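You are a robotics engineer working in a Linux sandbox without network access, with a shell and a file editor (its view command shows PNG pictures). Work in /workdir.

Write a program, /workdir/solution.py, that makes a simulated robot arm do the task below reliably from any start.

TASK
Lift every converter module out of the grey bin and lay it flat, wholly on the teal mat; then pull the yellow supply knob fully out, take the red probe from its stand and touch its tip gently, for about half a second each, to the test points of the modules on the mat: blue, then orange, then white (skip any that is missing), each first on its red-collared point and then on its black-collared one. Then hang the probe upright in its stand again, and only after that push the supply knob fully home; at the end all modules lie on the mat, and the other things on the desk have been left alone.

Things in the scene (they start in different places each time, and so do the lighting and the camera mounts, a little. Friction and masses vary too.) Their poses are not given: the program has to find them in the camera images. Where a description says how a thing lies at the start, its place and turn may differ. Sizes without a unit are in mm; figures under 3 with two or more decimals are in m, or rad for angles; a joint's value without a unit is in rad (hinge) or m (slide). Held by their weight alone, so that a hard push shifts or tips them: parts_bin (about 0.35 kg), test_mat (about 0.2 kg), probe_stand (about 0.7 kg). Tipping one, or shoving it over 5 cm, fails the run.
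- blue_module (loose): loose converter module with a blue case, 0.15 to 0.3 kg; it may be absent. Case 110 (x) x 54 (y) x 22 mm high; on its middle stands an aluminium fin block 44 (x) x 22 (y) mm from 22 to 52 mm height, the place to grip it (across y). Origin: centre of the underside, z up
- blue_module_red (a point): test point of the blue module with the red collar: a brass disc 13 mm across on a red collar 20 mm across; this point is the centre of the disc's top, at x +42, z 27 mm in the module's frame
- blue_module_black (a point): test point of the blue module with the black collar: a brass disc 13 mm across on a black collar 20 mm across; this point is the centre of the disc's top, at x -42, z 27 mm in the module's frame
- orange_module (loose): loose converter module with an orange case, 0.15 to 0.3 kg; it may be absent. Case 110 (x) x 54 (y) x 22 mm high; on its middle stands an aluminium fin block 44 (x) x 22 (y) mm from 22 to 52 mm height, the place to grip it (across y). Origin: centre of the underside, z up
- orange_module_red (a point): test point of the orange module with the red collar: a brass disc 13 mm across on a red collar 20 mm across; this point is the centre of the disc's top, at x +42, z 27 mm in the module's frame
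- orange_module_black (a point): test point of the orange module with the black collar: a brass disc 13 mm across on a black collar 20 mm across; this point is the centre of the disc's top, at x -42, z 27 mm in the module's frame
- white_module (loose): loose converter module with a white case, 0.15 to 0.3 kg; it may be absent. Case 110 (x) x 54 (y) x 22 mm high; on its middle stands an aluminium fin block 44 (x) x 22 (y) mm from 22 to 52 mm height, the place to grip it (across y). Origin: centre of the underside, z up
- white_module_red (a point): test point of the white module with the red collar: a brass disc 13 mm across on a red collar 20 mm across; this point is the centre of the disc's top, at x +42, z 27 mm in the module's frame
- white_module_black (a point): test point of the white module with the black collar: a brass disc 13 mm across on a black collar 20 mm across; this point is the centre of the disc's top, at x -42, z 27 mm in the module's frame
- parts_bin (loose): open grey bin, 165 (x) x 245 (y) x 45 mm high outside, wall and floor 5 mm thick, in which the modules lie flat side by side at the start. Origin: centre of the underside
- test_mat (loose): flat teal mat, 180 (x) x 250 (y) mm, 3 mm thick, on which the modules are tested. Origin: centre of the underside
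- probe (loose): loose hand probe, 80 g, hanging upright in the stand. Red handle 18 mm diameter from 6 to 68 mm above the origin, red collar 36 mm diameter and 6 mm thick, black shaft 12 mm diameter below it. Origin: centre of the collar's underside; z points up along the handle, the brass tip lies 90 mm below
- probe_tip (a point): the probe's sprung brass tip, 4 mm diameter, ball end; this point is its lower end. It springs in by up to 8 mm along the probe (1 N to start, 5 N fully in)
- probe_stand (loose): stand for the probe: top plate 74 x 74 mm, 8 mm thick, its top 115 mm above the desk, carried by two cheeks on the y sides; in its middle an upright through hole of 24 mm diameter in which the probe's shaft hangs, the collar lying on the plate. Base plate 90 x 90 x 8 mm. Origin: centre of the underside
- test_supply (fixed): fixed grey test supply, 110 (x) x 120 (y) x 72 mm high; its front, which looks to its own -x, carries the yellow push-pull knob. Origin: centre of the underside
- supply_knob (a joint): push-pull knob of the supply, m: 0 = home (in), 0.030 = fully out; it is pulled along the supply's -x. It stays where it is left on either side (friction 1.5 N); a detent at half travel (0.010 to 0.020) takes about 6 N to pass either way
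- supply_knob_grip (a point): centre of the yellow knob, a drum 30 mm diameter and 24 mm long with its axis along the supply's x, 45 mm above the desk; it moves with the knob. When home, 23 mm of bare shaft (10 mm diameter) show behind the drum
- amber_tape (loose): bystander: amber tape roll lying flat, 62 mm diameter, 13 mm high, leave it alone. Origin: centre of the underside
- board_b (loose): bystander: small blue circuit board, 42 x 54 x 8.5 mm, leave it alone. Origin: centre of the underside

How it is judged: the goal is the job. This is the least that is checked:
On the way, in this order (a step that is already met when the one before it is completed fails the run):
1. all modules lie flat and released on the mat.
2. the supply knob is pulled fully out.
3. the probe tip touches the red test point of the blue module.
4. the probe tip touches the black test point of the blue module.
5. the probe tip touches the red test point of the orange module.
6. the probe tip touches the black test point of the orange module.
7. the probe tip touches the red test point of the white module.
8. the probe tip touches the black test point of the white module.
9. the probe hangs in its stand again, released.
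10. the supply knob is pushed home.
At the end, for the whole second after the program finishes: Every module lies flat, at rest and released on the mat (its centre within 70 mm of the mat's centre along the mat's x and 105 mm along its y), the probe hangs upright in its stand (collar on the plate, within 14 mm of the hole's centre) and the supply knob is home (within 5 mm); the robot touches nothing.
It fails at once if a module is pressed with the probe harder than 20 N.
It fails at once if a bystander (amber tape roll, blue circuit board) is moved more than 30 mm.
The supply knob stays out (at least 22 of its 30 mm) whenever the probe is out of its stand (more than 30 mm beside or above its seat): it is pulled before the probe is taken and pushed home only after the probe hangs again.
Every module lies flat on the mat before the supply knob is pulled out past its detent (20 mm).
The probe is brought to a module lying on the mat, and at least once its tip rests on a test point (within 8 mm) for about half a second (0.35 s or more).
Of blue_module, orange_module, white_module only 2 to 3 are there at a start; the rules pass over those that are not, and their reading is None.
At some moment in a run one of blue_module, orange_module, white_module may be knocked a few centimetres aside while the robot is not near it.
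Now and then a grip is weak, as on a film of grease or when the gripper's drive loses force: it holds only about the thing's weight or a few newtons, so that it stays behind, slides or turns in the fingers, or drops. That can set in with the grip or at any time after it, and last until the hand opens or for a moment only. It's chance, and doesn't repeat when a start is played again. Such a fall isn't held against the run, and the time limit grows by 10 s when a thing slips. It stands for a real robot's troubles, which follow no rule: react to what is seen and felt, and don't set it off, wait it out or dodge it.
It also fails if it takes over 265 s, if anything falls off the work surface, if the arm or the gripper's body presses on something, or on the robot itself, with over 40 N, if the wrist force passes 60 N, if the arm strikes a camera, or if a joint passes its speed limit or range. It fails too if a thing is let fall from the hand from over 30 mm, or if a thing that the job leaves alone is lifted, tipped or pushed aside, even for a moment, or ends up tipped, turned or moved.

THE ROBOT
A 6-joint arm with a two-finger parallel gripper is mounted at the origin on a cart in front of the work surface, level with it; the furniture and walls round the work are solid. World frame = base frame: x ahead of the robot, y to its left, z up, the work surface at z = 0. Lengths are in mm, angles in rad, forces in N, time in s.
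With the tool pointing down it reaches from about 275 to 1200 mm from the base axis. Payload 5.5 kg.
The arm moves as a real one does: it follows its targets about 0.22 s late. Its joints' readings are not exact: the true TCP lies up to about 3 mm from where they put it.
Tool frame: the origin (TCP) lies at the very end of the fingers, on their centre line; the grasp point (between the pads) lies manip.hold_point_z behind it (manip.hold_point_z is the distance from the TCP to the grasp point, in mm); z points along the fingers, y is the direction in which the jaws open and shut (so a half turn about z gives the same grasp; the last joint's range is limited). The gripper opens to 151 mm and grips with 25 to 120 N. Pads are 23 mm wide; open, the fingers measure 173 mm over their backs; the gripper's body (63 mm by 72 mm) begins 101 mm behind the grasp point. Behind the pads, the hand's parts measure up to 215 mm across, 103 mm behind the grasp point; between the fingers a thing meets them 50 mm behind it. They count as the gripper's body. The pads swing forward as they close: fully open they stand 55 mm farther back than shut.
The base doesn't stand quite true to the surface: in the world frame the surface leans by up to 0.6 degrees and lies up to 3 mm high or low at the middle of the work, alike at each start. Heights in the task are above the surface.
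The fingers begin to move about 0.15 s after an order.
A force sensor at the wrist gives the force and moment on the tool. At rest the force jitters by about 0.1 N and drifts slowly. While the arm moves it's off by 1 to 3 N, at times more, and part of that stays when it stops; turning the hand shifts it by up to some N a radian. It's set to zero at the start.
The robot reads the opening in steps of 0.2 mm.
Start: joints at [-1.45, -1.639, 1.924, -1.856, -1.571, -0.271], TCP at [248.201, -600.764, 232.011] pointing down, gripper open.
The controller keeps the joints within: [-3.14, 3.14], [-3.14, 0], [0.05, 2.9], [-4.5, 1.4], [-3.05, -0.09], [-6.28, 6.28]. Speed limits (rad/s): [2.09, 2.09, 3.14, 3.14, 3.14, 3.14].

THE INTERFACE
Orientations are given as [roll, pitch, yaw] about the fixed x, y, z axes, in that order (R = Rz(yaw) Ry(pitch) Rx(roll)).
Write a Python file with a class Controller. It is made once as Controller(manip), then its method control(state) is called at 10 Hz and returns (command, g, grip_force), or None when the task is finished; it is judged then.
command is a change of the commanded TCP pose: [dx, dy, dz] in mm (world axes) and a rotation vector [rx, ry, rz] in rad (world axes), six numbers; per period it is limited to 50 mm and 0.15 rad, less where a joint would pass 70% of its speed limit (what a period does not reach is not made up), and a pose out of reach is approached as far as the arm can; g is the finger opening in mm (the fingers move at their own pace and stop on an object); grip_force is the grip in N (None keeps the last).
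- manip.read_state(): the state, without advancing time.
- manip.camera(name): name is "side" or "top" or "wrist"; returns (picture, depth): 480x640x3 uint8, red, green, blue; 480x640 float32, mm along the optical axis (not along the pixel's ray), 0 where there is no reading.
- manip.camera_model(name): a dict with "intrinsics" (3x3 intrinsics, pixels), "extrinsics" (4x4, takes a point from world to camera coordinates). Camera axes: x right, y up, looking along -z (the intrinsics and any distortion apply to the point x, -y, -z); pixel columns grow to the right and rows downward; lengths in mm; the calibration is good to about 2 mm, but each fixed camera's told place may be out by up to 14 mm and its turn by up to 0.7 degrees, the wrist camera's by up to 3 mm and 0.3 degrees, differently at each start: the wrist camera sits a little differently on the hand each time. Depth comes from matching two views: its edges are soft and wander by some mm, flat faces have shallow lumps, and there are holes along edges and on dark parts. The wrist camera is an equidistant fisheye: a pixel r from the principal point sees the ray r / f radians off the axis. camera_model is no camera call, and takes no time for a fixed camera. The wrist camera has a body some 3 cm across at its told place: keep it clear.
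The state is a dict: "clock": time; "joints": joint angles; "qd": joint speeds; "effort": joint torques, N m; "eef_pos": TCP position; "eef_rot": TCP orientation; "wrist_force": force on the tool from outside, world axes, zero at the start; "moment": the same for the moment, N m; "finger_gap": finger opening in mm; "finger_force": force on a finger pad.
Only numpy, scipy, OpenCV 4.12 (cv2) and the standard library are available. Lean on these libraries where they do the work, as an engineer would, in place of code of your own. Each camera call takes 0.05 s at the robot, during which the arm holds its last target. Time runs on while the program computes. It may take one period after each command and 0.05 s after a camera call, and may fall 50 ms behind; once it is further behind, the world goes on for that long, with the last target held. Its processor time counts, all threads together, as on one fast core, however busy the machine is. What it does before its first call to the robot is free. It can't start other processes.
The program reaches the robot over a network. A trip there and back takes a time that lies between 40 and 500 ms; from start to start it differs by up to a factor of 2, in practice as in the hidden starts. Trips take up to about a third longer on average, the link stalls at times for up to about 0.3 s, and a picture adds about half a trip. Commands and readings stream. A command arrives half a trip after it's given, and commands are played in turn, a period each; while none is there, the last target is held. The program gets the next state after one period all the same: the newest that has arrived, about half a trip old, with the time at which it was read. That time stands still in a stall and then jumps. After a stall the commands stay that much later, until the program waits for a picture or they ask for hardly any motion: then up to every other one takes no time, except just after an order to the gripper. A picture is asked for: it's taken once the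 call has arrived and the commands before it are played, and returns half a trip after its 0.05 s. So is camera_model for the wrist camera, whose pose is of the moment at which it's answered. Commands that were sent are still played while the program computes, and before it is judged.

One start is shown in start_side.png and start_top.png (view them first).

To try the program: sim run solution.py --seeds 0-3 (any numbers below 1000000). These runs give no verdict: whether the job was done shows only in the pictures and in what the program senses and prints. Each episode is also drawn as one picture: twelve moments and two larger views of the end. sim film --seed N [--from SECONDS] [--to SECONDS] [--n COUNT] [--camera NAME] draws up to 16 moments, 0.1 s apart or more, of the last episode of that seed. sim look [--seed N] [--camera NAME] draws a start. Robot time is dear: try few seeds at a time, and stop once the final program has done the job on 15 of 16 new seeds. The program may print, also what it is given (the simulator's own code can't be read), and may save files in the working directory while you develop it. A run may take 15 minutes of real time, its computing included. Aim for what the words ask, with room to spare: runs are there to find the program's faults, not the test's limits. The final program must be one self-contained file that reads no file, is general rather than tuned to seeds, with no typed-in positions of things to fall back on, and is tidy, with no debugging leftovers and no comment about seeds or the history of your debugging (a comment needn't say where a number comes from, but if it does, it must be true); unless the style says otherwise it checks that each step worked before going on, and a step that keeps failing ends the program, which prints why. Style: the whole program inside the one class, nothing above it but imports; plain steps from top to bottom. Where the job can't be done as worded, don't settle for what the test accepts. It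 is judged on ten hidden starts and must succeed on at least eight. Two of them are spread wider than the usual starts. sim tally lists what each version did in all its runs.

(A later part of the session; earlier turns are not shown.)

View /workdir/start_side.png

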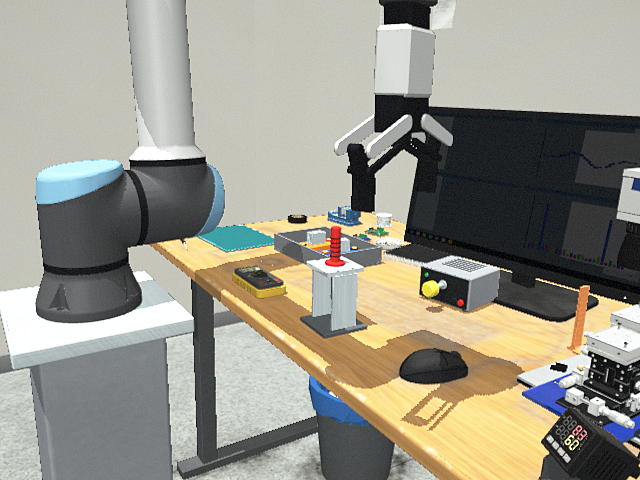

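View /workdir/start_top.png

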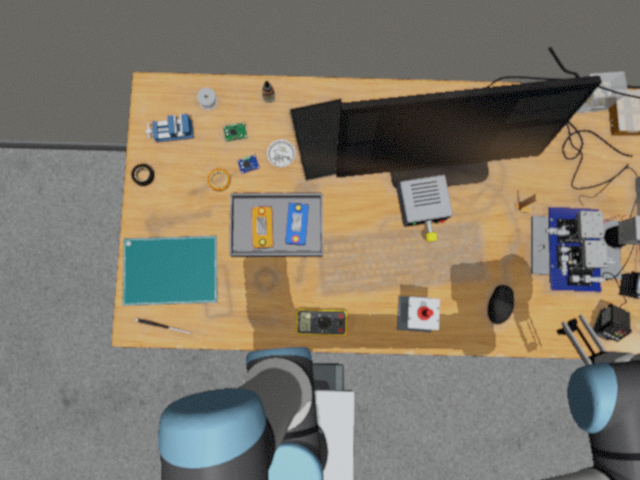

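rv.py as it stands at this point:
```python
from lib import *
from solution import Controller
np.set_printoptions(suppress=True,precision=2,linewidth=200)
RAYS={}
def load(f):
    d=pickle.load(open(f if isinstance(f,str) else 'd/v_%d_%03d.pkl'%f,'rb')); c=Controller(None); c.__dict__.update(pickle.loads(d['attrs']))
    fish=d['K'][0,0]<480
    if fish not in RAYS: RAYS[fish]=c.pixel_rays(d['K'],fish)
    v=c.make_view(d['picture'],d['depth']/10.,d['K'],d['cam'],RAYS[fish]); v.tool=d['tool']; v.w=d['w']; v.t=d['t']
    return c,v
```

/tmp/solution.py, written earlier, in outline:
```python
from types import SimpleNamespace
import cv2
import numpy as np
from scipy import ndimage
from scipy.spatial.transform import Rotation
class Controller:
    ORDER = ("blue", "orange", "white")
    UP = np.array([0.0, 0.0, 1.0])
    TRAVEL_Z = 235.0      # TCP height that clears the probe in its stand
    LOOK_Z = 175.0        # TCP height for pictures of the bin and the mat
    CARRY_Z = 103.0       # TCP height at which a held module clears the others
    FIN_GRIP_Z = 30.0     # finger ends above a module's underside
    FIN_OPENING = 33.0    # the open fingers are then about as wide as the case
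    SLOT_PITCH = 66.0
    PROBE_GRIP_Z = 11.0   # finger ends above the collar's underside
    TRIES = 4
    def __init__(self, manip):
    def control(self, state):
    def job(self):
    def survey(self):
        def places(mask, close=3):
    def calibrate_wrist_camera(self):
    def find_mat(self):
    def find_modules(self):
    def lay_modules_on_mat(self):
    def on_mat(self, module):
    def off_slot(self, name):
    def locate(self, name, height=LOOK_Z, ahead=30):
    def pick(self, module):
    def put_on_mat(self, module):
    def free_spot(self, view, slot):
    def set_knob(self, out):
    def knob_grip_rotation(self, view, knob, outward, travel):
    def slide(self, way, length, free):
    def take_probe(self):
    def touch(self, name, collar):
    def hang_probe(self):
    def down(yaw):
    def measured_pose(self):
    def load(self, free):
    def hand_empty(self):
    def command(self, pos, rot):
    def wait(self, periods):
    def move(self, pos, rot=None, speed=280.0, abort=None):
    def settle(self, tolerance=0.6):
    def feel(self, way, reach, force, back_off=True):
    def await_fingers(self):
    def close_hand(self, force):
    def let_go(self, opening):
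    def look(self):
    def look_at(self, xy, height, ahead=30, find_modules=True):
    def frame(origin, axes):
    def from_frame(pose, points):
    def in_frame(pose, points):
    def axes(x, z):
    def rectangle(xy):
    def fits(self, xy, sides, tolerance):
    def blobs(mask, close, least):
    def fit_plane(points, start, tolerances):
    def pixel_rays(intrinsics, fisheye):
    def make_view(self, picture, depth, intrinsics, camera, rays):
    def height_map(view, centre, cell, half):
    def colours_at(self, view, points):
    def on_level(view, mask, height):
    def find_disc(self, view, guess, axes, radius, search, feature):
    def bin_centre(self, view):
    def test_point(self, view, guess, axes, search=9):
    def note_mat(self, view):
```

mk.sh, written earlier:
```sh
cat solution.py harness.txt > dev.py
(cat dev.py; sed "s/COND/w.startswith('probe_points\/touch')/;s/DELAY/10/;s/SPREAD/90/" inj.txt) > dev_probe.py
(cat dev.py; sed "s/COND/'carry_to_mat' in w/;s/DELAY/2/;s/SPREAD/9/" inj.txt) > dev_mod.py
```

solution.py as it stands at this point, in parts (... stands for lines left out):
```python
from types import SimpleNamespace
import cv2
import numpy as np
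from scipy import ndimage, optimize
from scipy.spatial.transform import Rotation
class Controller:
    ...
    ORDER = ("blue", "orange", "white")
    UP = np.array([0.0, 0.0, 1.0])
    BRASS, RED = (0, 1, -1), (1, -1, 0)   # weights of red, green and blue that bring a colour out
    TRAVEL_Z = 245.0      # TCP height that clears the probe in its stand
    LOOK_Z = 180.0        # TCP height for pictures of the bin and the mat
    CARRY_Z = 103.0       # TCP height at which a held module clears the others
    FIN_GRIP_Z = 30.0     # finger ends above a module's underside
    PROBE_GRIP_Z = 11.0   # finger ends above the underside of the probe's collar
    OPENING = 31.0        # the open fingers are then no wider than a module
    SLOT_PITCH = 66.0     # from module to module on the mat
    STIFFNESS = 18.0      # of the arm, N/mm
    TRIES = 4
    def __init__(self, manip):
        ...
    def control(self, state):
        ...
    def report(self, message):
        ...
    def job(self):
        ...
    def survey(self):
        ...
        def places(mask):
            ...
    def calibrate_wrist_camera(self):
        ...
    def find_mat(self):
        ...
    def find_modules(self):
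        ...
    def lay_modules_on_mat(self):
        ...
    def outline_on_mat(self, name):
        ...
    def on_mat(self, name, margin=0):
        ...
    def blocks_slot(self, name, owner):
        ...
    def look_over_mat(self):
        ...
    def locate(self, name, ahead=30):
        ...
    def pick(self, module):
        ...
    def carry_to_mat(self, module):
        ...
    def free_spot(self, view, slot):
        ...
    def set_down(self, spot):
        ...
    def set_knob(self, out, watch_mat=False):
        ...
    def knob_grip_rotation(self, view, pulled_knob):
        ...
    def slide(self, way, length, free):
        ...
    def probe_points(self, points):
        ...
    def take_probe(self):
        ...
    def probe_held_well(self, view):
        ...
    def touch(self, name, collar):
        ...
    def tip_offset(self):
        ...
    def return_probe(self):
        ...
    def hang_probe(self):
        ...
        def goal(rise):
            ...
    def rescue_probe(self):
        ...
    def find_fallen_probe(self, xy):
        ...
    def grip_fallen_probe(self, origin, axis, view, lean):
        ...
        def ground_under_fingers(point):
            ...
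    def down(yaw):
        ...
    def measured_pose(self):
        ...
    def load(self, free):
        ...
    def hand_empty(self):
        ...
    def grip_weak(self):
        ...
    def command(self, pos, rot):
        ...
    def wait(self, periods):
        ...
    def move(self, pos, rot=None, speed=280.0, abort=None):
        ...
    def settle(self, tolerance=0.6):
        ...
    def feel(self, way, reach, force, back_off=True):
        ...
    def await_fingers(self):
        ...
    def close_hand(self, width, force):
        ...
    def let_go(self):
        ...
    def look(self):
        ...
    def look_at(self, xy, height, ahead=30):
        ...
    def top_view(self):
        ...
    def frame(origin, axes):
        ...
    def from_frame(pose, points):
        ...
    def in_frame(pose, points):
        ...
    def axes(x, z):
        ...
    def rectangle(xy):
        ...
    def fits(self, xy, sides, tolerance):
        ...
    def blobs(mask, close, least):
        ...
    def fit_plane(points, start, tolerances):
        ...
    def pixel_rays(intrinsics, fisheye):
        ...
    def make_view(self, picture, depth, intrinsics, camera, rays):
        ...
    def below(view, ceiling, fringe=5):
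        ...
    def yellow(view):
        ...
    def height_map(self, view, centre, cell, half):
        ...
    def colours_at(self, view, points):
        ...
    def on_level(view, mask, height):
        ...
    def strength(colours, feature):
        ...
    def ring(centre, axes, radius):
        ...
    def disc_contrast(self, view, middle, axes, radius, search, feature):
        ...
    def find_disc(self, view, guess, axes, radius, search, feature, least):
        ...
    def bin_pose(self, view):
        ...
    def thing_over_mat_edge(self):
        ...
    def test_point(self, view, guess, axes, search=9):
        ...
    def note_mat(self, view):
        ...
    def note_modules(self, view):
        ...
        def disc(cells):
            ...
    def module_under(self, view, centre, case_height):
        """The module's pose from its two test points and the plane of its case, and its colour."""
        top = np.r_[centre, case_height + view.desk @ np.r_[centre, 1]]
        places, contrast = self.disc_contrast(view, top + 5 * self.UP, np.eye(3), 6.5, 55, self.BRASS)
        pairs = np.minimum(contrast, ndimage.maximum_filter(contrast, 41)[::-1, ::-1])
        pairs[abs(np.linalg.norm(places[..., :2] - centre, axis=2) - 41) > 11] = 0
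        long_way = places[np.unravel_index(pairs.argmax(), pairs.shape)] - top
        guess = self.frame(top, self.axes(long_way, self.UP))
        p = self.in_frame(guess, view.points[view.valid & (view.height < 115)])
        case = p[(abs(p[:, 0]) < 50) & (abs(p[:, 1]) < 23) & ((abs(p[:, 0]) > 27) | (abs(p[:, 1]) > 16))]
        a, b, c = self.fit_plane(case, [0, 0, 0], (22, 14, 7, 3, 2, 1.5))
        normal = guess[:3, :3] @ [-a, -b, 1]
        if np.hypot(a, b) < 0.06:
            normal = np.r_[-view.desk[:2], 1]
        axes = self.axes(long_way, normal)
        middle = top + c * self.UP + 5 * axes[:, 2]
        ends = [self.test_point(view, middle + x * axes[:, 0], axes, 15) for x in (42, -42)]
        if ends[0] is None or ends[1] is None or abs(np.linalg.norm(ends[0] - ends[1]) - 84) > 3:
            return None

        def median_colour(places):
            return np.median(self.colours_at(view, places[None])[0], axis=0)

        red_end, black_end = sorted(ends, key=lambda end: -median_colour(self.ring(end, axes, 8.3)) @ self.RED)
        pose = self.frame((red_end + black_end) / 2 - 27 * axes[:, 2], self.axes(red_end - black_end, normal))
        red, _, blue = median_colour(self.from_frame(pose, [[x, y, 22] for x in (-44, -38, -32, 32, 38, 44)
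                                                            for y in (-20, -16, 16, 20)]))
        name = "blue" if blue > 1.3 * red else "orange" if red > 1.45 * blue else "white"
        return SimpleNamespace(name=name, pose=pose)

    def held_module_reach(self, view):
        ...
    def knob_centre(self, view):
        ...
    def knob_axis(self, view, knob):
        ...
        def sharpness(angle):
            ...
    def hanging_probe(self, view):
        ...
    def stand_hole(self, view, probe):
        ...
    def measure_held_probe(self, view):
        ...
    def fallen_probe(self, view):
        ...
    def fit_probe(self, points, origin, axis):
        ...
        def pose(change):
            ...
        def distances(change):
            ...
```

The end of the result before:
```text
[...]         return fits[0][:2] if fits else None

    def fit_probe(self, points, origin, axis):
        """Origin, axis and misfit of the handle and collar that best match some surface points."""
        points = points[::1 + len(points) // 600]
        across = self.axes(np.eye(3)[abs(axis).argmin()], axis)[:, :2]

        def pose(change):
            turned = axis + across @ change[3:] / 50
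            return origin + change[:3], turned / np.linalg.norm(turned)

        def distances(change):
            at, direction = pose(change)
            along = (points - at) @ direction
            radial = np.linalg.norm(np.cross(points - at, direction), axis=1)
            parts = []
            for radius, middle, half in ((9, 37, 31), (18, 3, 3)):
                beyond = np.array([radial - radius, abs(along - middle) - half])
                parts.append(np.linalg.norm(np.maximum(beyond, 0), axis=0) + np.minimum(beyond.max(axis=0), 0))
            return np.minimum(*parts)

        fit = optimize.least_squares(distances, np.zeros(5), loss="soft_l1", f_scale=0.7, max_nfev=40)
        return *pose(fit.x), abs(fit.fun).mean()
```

```bash
cd /workdir; python3 - <<'E'
from rv import *
import collections
R=collections.defaultdict(list)
for f in sorted(glob.glob('d/v_*.pkl')+glob.glob('old/v_*.pkl')):
    w=pickle.load(open(f,'rb'))['w']
    if not any(k in w for k in('look_over_mat','find_modules','locate')): continue
    c,v=load(f); c.state={'clock':0}; c.report=lambda m:None
    if v.intrinsics[0,0]>480: continue
    for n,m in c.note_modules(v).items():
        col=np.median(c.colours_at(v,c.from_frame(m.pose,[[x,y,22] for x in(-44,-38,-32,32,38,44) for y in(-20,-16,16,20)])[None])[0],axis=0); R[n].append(col[0]/col[2])
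for n,r in R.items(): print(n,len(r),np.sort(r)[:4],np.sort(r)[-4:])
E
```

```text
white 147 [0.98 0.98 0.98 0.98] [1.18 1.19 1.19 1.19]
blue 116 [0.27 0.27 0.27 0.27] [0.61 0.63 0.64 0.68]
orange 137 [2.39 2.47 2.5  2.53] [3.6  3.6  3.6  3.63]
```

```bash
cd /workdir; sed -i 's/blue > 1.3 \* red else "orange" if red > 1.45 \* blue/blue > 1.2 * red else "orange" if red > 1.65 * blue/' solution.py; grep -n '"orange" if' solution.py; sim run solution.py --seeds 3000-3007 | grep -v -e printed -e drawn
```

```bash
cd /workdir; sim run solution.py --seeds 3008-3015 | grep -v -e printed -e drawn; python3 -c "
import cv2,glob,numpy as np
o=[]
for s in range(3000,3016):
    im=cv2.imread(sorted(glob.glob(f'pics/film_*_{s}.png'))[-1]); a=np.hstack([im[700:960,130:470],im[800:1060,720:1080]]); cv2.putText(a,str(s),(5,20),0,.7,(0,0,255),2); o.append(a)
cv2.imwrite('m.png',np.vstack([np.hstack(o[i:i+2]) for i in range(0,16,2)]))"
```

View /workdir/m.png

```text
888:        name = "blue" if blue > 1.2 * red else "orange" if red > 1.65 * blue else "white"
seed 3000: ran (163.89 s, 0.28 s of it while the program computed)
  peaks (forces smoothed over 0.04 s; joint_speed as a share of its limit): {'wrist_N': 20.64, 'joint_speed': 0.37}
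    162.5 s  done: the modules lie on the mat, the probe hangs and the knob is home
seed 3001: ran (165.4 s, 0.32 s of it while the program computed)
  peaks (forces smoothed over 0.04 s; joint_speed as a share of its limit): {'wrist_N': 20.37, 'joint_speed': 0.37}
     61.6 s  the blue module has moved by 40 mm
     61.6 s  the white module has moved by 20 mm
    164.1 s  done: the modules lie on the mat, the probe hangs and the knob is home
seed 3002: ran (132.74 s, 0.17 s of it while the program computed)
  peaks (forces smoothed over 0.04 s; joint_speed as a share of its limit): {'wrist_N': 15.85, 'joint_speed': 0.45}
     36.7 s  the grip on the white module has failed
    131.4 s  done: the modules lie on the mat, the probe hangs and the knob is home
seed 3003: ran (143.07 s, 0.26 s of it while the program computed)
  peaks (forces smoothed over 0.04 s; joint_speed as a share of its limit): {'wrist_N': 18.53, 'joint_speed': 0.37}
     54.8 s  the white module has moved by 70 mm
    141.7 s  done: the modules lie on the mat, the probe hangs and the knob is home
seed 3004: ran (136.62 s, 0.2 s of it while the program computed)
  peaks (forces smoothed over 0.04 s; joint_speed as a share of its limit): {'wrist_N': 15.13, 'joint_speed': 0.37}
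     46.4 s  the orange module has moved by 60 mm
    135.3 s  done: the modules lie on the mat, the probe hangs and the knob is home
seed 3005: ran (171.8 s, 0.27 s of it while the program computed)
  peaks (forces smoothed over 0.04 s; joint_speed as a share of its limit): {'wrist_N': 19.27, 'joint_speed': 0.37}
     28.9 s  the white module has moved by 65 mm
    170.4 s  done: the modules lie on the mat, the probe hangs and the knob is home
seed 3006: ran (121.73 s, 0.21 s of it while the program computed)
  peaks (forces smoothed over 0.04 s; joint_speed as a share of its limit): {'wrist_N': 23.44, 'joint_speed': 0.37}
     30.5 s  the blue module has moved by 31 mm
    120.4 s  done: the modules lie on the mat, the probe hangs and the knob is home
seed 3007: ran (190.41 s, 0.11 s of it while the program computed)
  peaks (forces smoothed over 0.04 s; joint_speed as a share of its limit): {'wrist_N': 20.52, 'joint_speed': 0.37}
     46.2 s  the white module has moved by 68 mm
     69.1 s  the grip on the blue module has failed
    115.0 s  taking a fresh grip on the probe
    189.1 s  done: the modules lie on the mat, the probe hangs and the knob is home
8 run
```

```text
seed 3008: ran (145.43 s, 0.18 s of it while the program computed)
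  peaks (forces smoothed over 0.04 s; joint_speed as a share of its limit): {'wrist_N': 21.86, 'joint_speed': 0.37}
    144.1 s  done: the modules lie on the mat, the probe hangs and the knob is home
seed 3009: ran (140.38 s, 0.26 s of it while the program computed)
  peaks (forces smoothed over 0.04 s; joint_speed as a share of its limit): {'wrist_N': 19.71, 'joint_speed': 0.36}
     55.0 s  the orange module has moved by 52 mm
    139.0 s  done: the modules lie on the mat, the probe hangs and the knob is home
seed 3010: ran (153.07 s, 0.25 s of it while the program computed)
  peaks (forces smoothed over 0.04 s; joint_speed as a share of its limit): {'wrist_N': 17.85, 'joint_speed': 0.37}
     18.4 s  the white module has moved by 33 mm
    151.7 s  done: the modules lie on the mat, the probe hangs and the knob is home
seed 3011: ran (120.01 s, 0.28 s of it while the program computed)
  peaks (forces smoothed over 0.04 s; joint_speed as a share of its limit): {'wrist_N': 15.8, 'joint_speed': 0.37}
    118.7 s  done: the modules lie on the mat, the probe hangs and the knob is home
seed 3012: ran (160.15 s, 0.19 s of it while the program computed)
  peaks (forces smoothed over 0.04 s; joint_speed as a share of its limit): {'wrist_N': 14.6, 'joint_speed': 0.37}
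     31.4 s  the orange module has moved by 62 mm
     35.3 s  the grip on the orange module has failed
    158.8 s  done: the modules lie on the mat, the probe hangs and the knob is home
seed 3013: ran (158.04 s, 0.1 s of it while the program computed)
  peaks (forces smoothed over 0.04 s; joint_speed as a share of its limit): {'wrist_N': 20.44, 'joint_speed': 0.37}
     33.4 s  the white module has moved by 26 mm
    156.7 s  done: the modules lie on the mat, the probe hangs and the knob is home
seed 3014: ran (165.9 s, 0.22 s of it while the program computed)
  peaks (forces smoothed over 0.04 s; joint_speed as a share of its limit): {'wrist_N': 19.39, 'joint_speed': 0.37}
     36.2 s  the grip on the orange module has failed
     67.2 s  the module has slipped in the fingers
     93.5 s  taking a fresh grip on the probe
    164.6 s  done: the modules lie on the mat, the probe hangs and the knob is home
seed 3015: ran (148.02 s, 0.14 s of it while the program computed)
  peaks (forces smoothed over 0.04 s; joint_speed as a share of its limit): {'wrist_N': 23.39, 'joint_speed': 0.5}
     48.8 s  the blue module has moved by 39 mm
     53.7 s  the grip on the blue module has failed
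    146.7 s  done: the modules lie on the mat, the probe hangs and the knob is home
8 run
```

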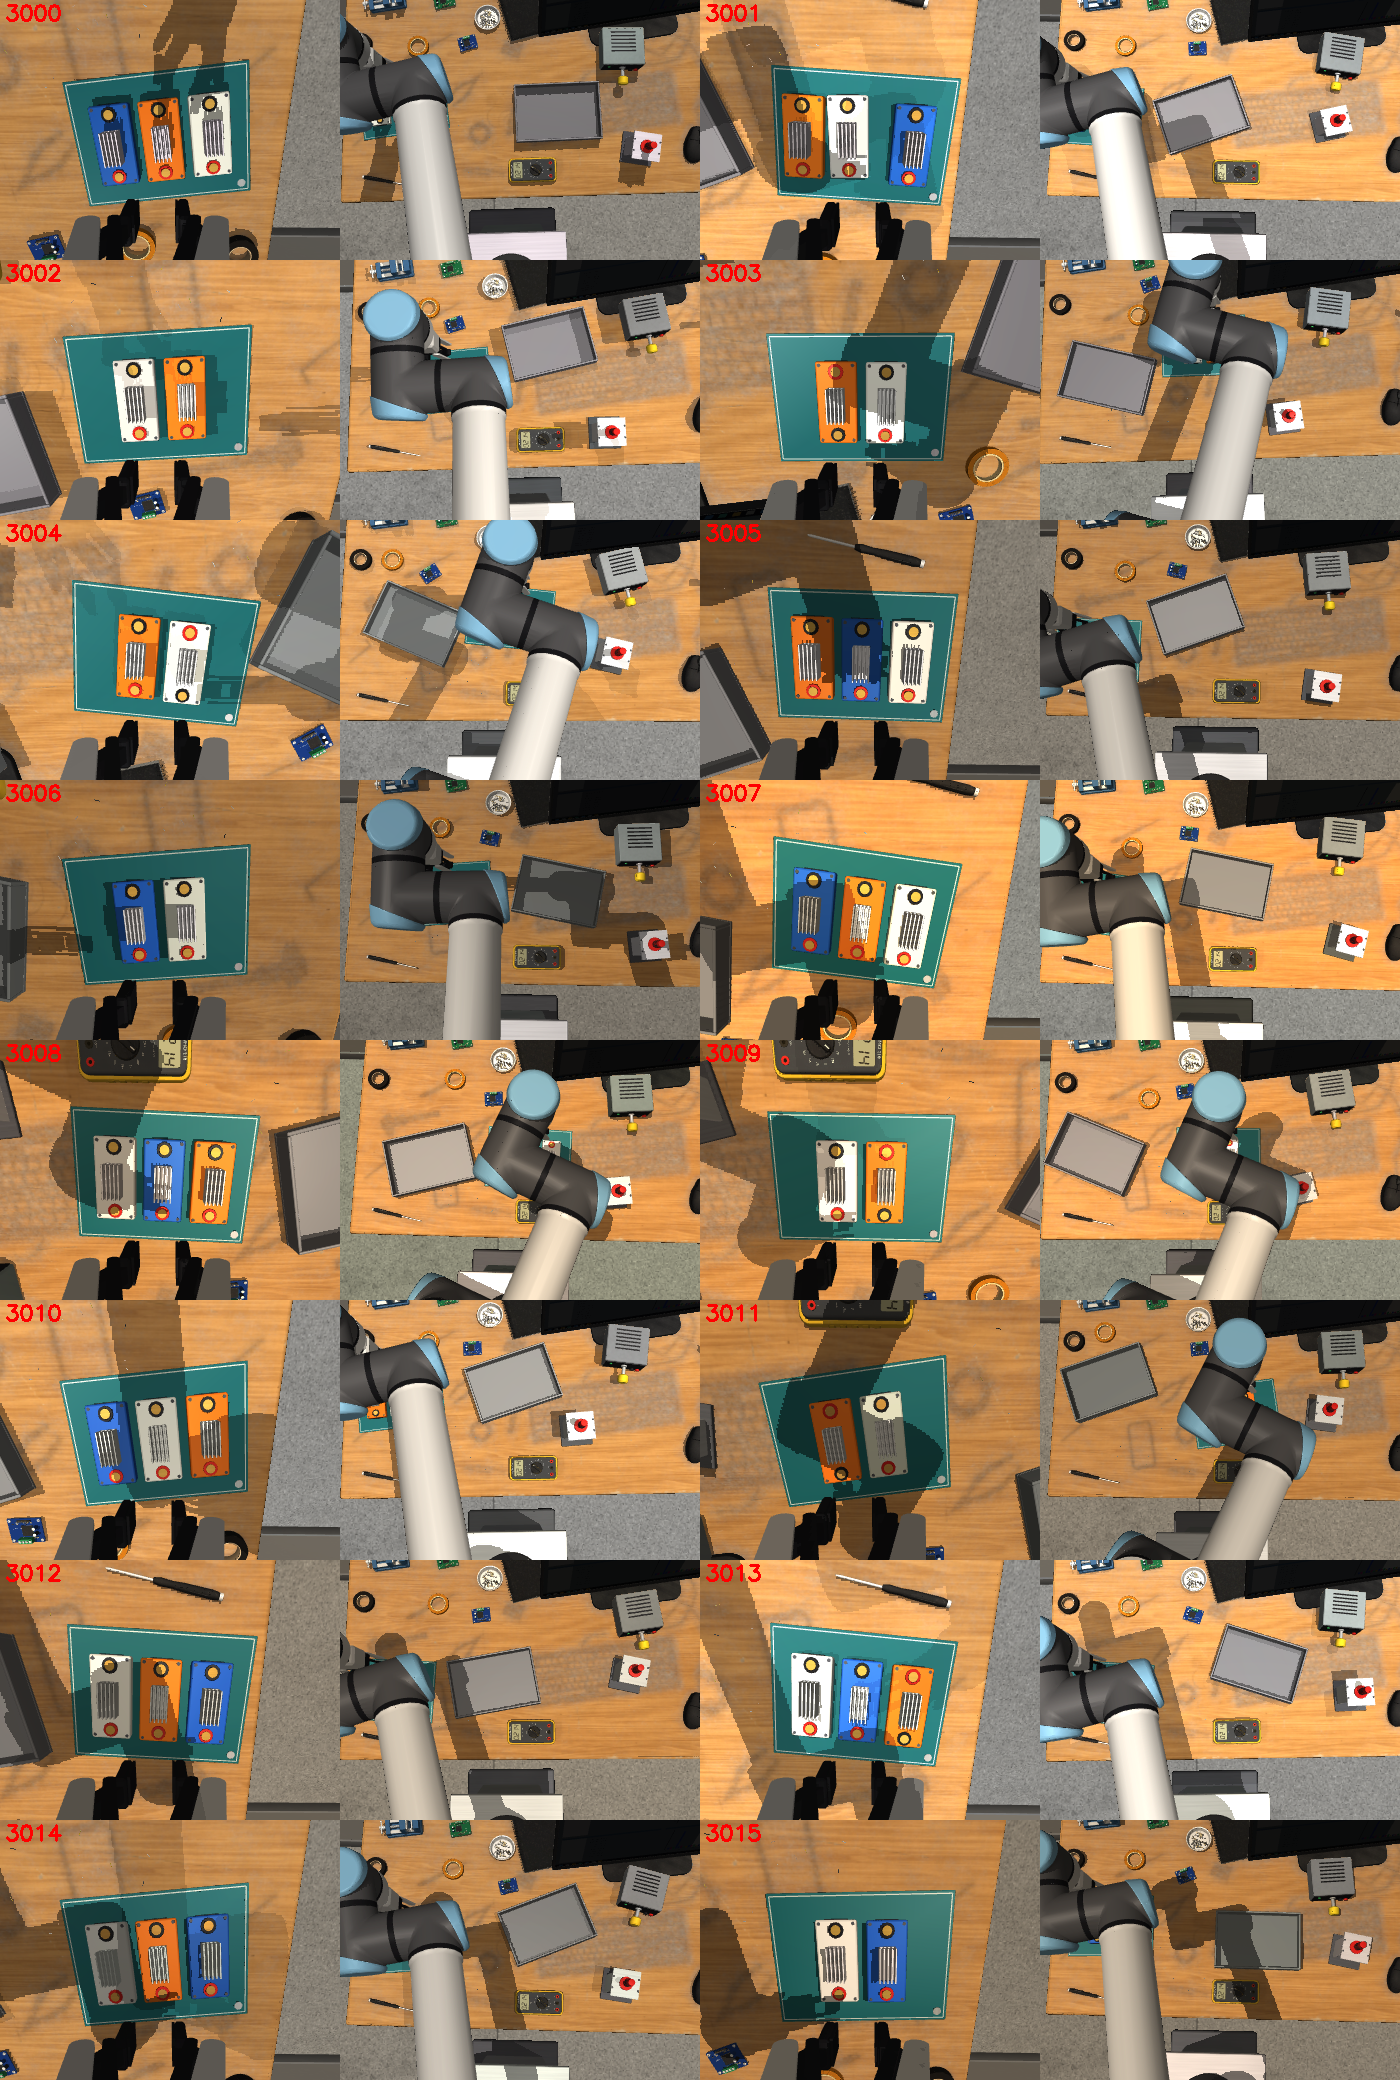

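```bash
cd /workdir; sim tally | tail -12; grep -n -i -E "seed|debug|pickle|open\(" solution.py; rm -rf d old __pycache__ v1.py v2.py dev*.py exp1.py cap.py base.py off*.py q.py haze.py dbg.py ev.py tc.py an.py rv.py lib.py ed.py *.txt mk.sh m*.png a.png b.png top_*.png; ls; python3 -B -c "import solution"
```

```text
version 7, dev.py: 2 runs, on seeds 45-46; peak wrist force 20 N, highest fall 0 mm, largest shift of a thing to be left alone 1 mm
version 8, dev_probe.py: 2 runs, on seeds 14,44; peak wrist force 19 N, highest fall 79 mm, largest shift of a thing to be left alone 0 mm
version 9, dev_probe.py: 2 runs, on seeds 14,47; peak wrist force 22 N, highest fall 70 mm, largest shift of a thing to be left alone 15 mm
version 10, dev_mod.py: 3 runs, on seeds 48-50; peak wrist force 25 N, highest fall 38 mm, largest shift of a thing to be left alone 1 mm
version 11, dev.py: 8 runs, on seeds 47,49,51-56; peak wrist force 24 N, highest fall 0 mm, largest shift of a thing to be left alone 16 mm
version 12, solution.py: 8 runs, on seeds 1000-1007; peak wrist force 26 N, highest fall 0 mm, largest shift of a thing to be left alone 5 mm
version 13, dev.py: 3 runs, on seeds 1001-1002,2000; peak wrist force 23 N, highest fall 0 mm, largest shift of a thing to be left alone 1 mm
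version 14, solution.py: 16 runs, on seeds 2000-2015; peak wrist force 24 N, highest fall 0 mm, largest shift of a thing to be left alone 12 mm
version 15, dev.py: 1 runs, on seeds 2000; peak wrist force 1 N, highest fall 0 mm, largest shift of a thing to be left alone 0 mm
version 16, dev_probe.py: 1 runs, on seeds 55; peak wrist force 16 N, highest fall 44 mm, largest shift of a thing to be left alone 0 mm
version 17, dev.py: 1 runs, on seeds 2000; peak wrist force 20 N, highest fall 0 mm, largest shift of a thing to be left alone 0 mm
version 18, solution.py as it stands: 16 runs, on seeds 3000-3015; peak wrist force 23 N, highest fall 0 mm, largest shift of a thing to be left alone 11 mm
pics
solution.py
start_side.png
start_top.png
```

```bash
cd /workdir; for s in $(seq 3000 3015); do sim film --seed $s --from 0 --to 112 --n 2 --camera top; done > /tmp/f.txt; python3 -c "
import cv2,numpy as np
o=[]
for l in open('/tmp/f.txt'):
    f=l.split()[-1]; im=cv2.imread(f); w=im.shape[1]//2 if im.shape[1]>im.shape[0]*2 else im.shape[1]
    print(f,im.shape)
"
```

```text
/workdir/pics/part_4_3000.png (450, 1200, 3)
/workdir/pics/part_5_3001.png (450, 1200, 3)
/workdir/pics/part_6_3002.png (450, 1200, 3)
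/workdir/pics/part_7_3003.png (450, 1200, 3)
/workdir/pics/part_8_3004.png (450, 1200, 3)
/workdir/pics/part_9_3005.png (450, 1200, 3)
/workdir/pics/part_10_3006.png (450, 1200, 3)
/workdir/pics/part_11_3007.png (450, 1200, 3)
/workdir/pics/part_12_3008.png (450, 1200, 3)
/workdir/pics/part_13_3009.png (450, 1200, 3)
/workdir/pics/part_14_3010.png (450, 1200, 3)
/workdir/pics/part_15_3011.png (450, 1200, 3)
/workdir/pics/part_16_3012.png (450, 1200, 3)
/workdir/pics/part_17_3013.png (450, 1200, 3)
/workdir/pics/part_18_3014.png (450, 1200, 3)
/workdir/pics/part_19_3015.png (450, 1200, 3)
```

```bash
cd /workdir; python3 -c "
import cv2,numpy as np
o=[]
for l in open('/tmp/f.txt'):
    f=l.split()[-1]; im=cv2.imread(f); a,b=im[:,:600],im[:,600:]
    m=cv2.addWeighted(a,.5,b,.5,0); d=cv2.absdiff(a,b).max(2)>45; m[d]=(m[d]*.4+np.array([255,0,255])*.6).astype(np.uint8)
    m=cv2.resize(m[110:350,110:500],None,fx=1.2,fy=1.2); cv2.putText(m,f[-8:-4],(5,20),0,.7,(0,0,255),2); o.append(m)
cv2.imwrite('/tmp/m.png',np.vstack([np.hstack(o[i:i+4]) for i in range(0,16,4)]))
"
```

View /tmp/m.png

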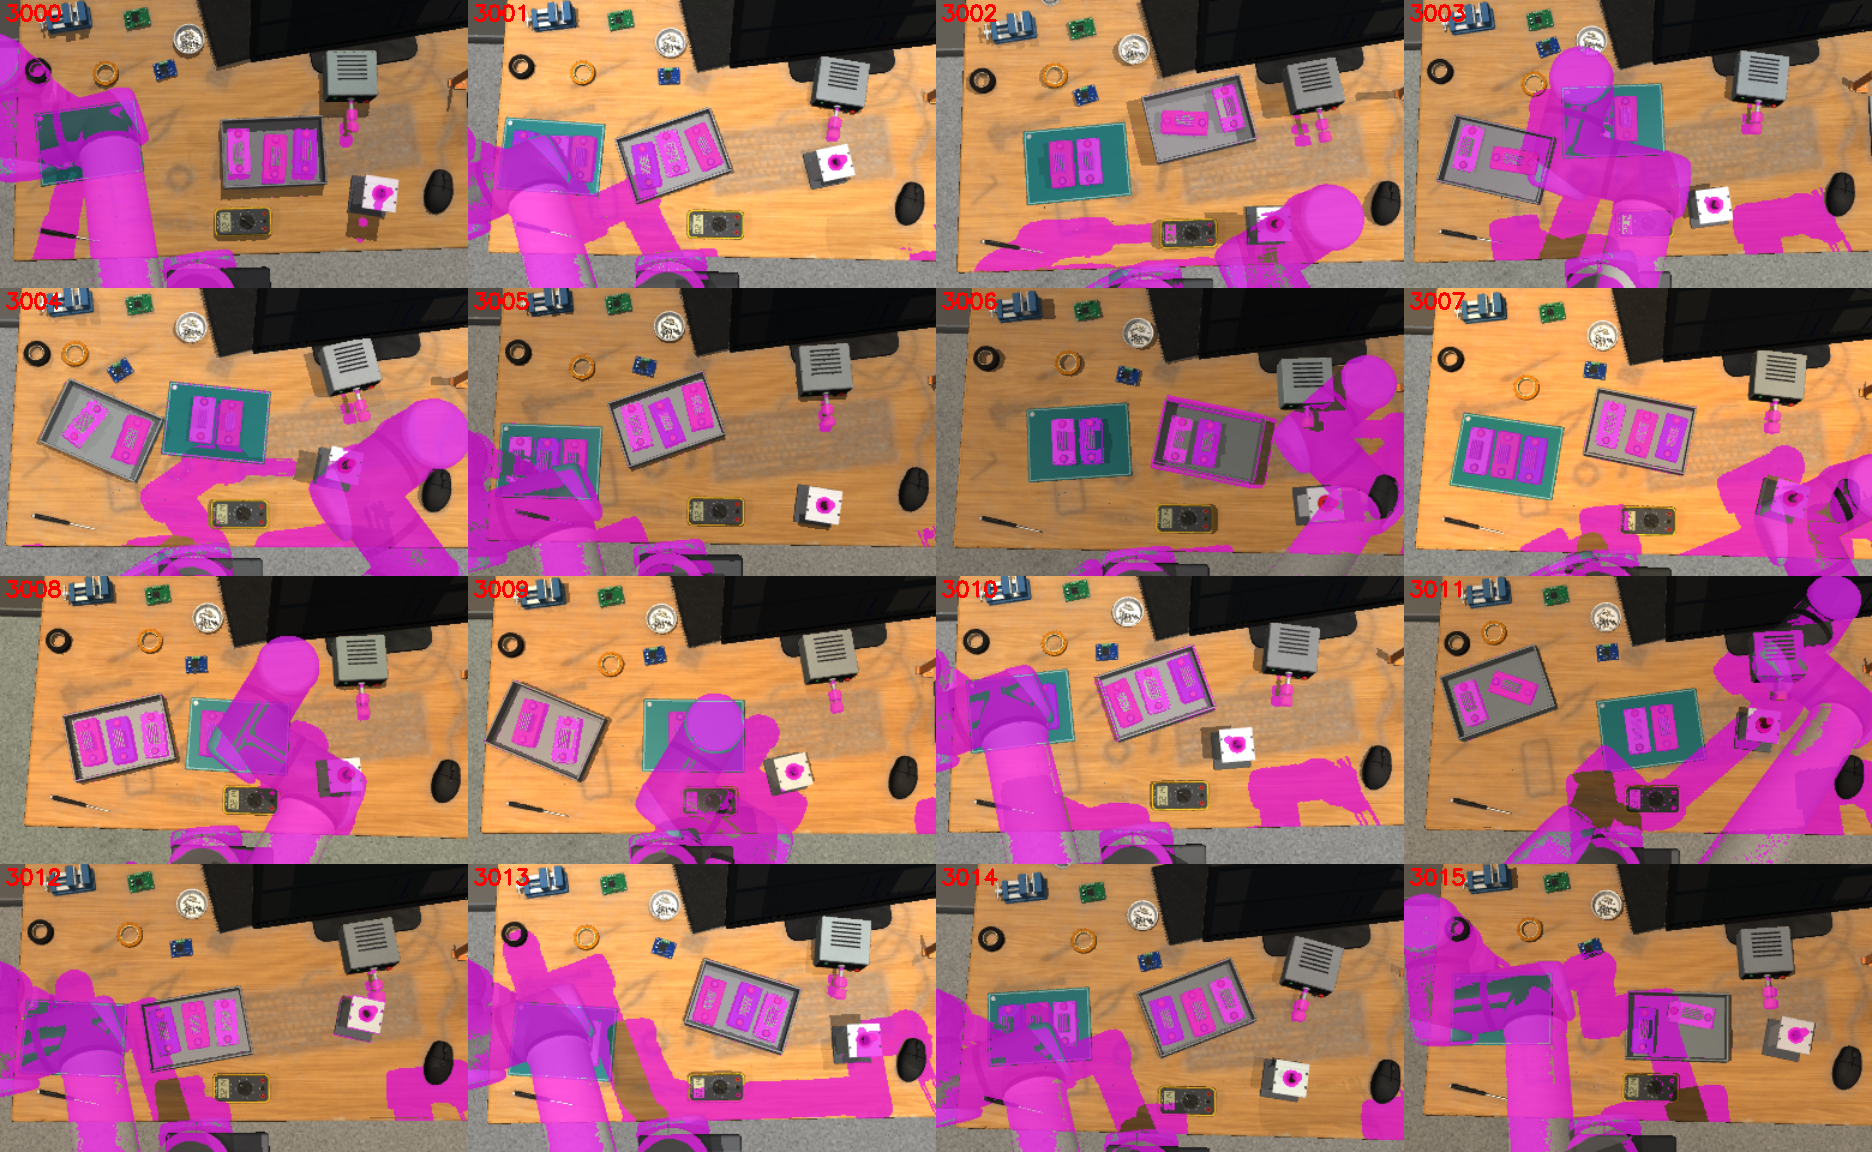

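```bash
cd /workdir; f=$(sim film --seed 3006 --from 15 --to 37.5 --n 16 --camera top | awk '{print $2}'); cp $f /tmp/a.png; f=$(sim film --seed 3006 --from 19 --to 30 --n 12 --camera wrist | awk '{print $2}'); cp $f /tmp/b.png
```

View /tmp/a.png

View /tmp/b.png

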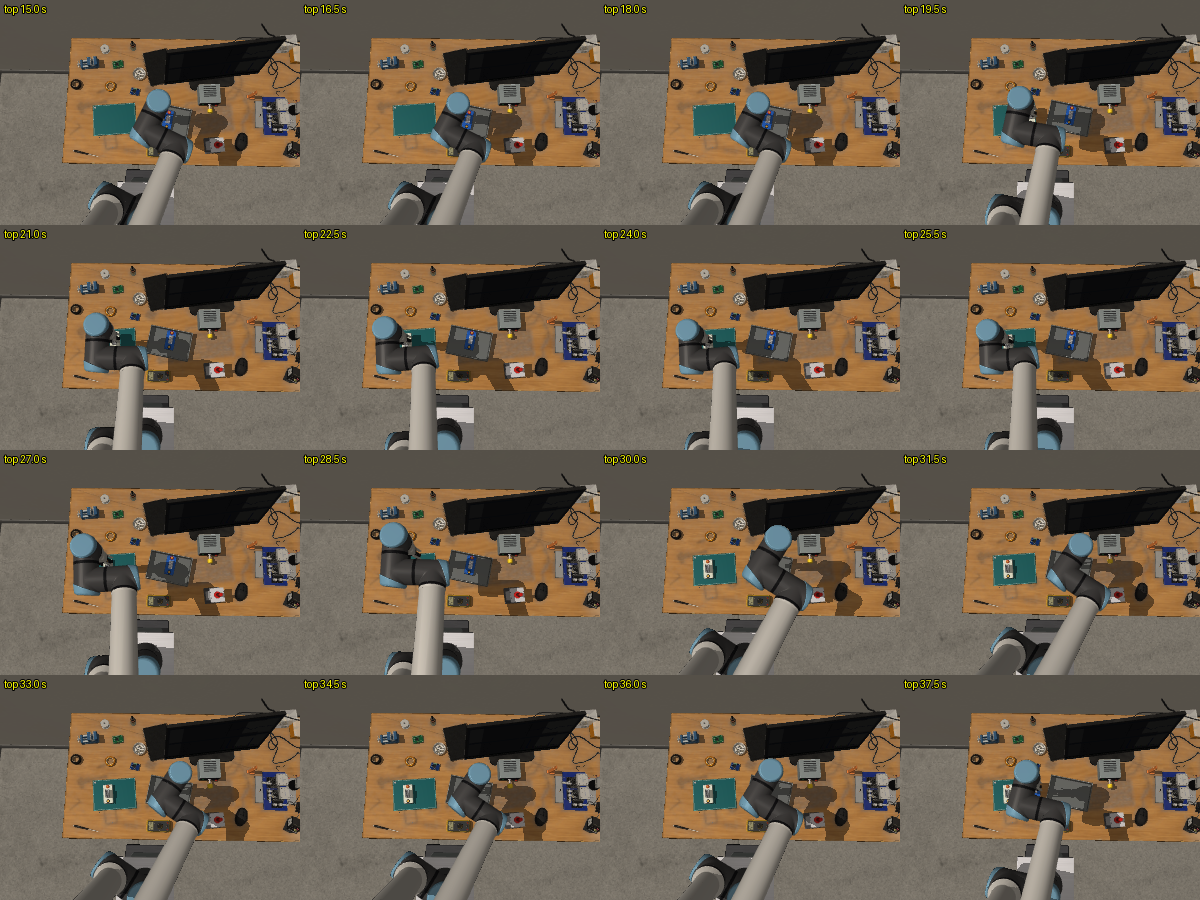

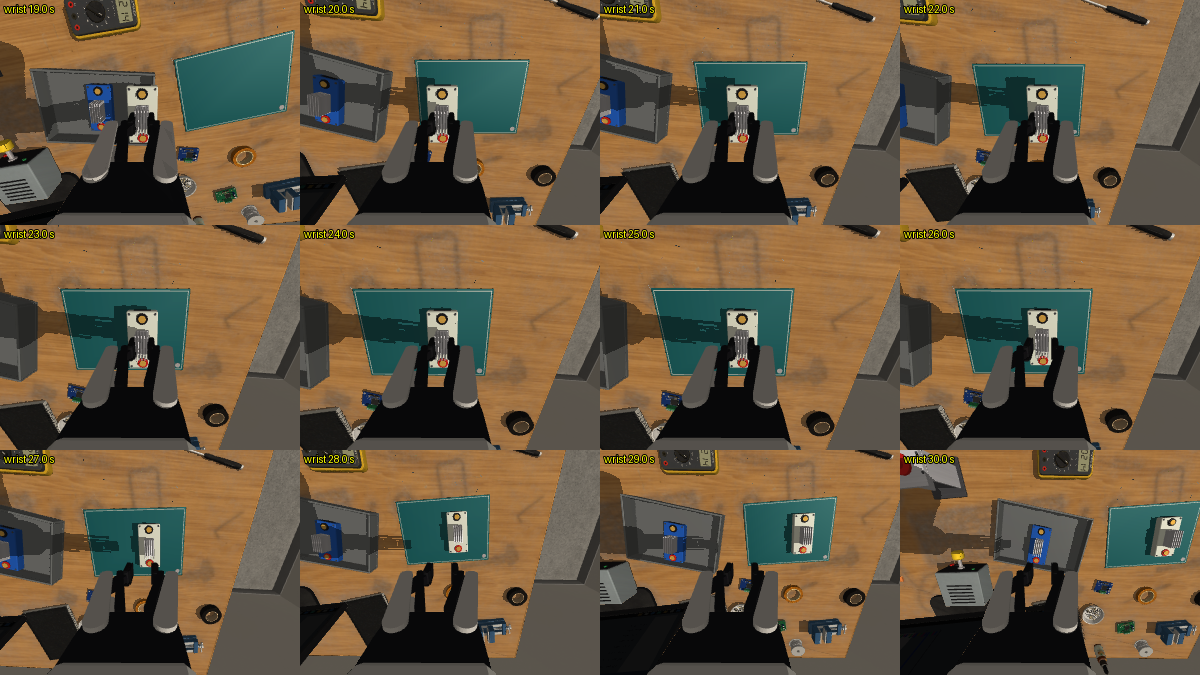

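```bash
cd /workdir; for r in "0 19.6" "19.6 28.2" "28.2 40"; do set -- $r; sim film --seed 3006 --from $1 --to $2 --n 2 --camera top; done > /tmp/f.txt; python3 -c "
import cv2,numpy as np
o=[]
for l,t in zip(open('/tmp/f.txt'),['0-19.6','19.6-28.2','28.2-40']):
    im=cv2.imread(l.split()[-1]); a,b=im[:,:600],im[:,600:]
    m=cv2.addWeighted(a,.5,b,.5,0); d=cv2.absdiff(a,b).max(2)>30; m[d]=(m[d]*.4+np.array([255,0,255])*.6).astype(np.uint8)
    m=cv2.resize(m[170:310,260:420],None,fx=3.5,fy=3.5); cv2.putText(m,t,(5,25),0,.9,(0,0,255),2); o.append(m)
cv2.imwrite('/tmp/m.png',np.hstack(o))
"; sim tally | tail -1
```

View /tmp/m.png

```text
version 18, solution.py as it stands: 16 runs, on seeds 3000-3015; peak wrist force 23 N, highest fall 0 mm, largest shift of a thing to be left alone 11 mm
```

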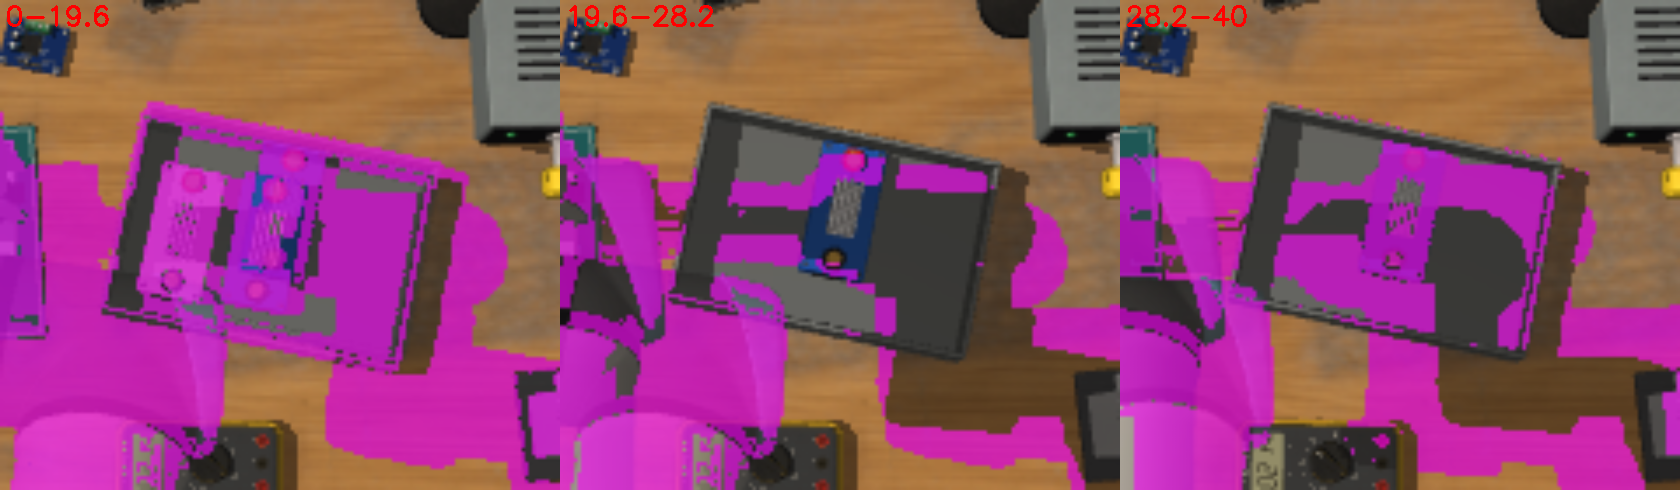

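```bash
cd /workdir; f=$(sim film --seed 3006 --from 12 --to 19.5 --n 16 --camera wrist | awk '{print $2}'); cp $f /tmp/a.png
```

View /tmp/a.png

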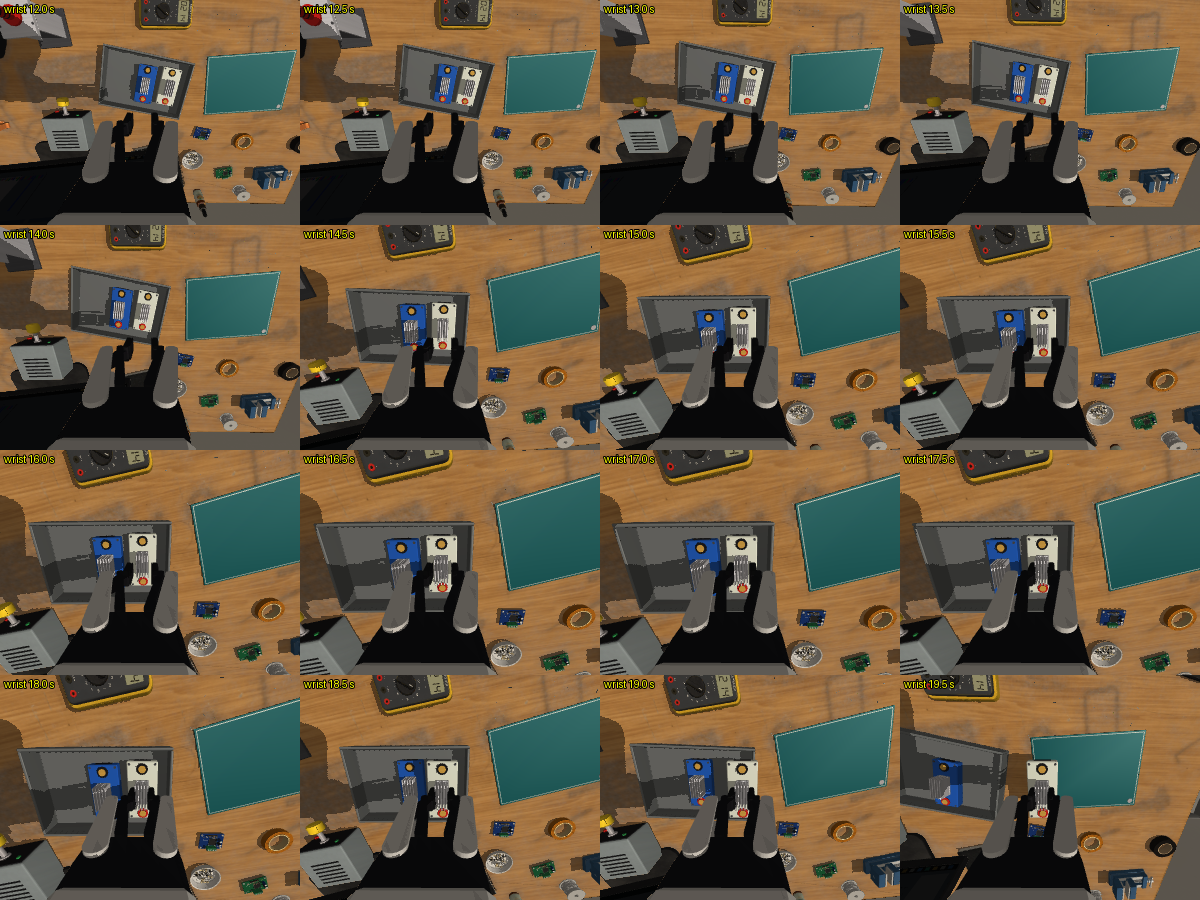

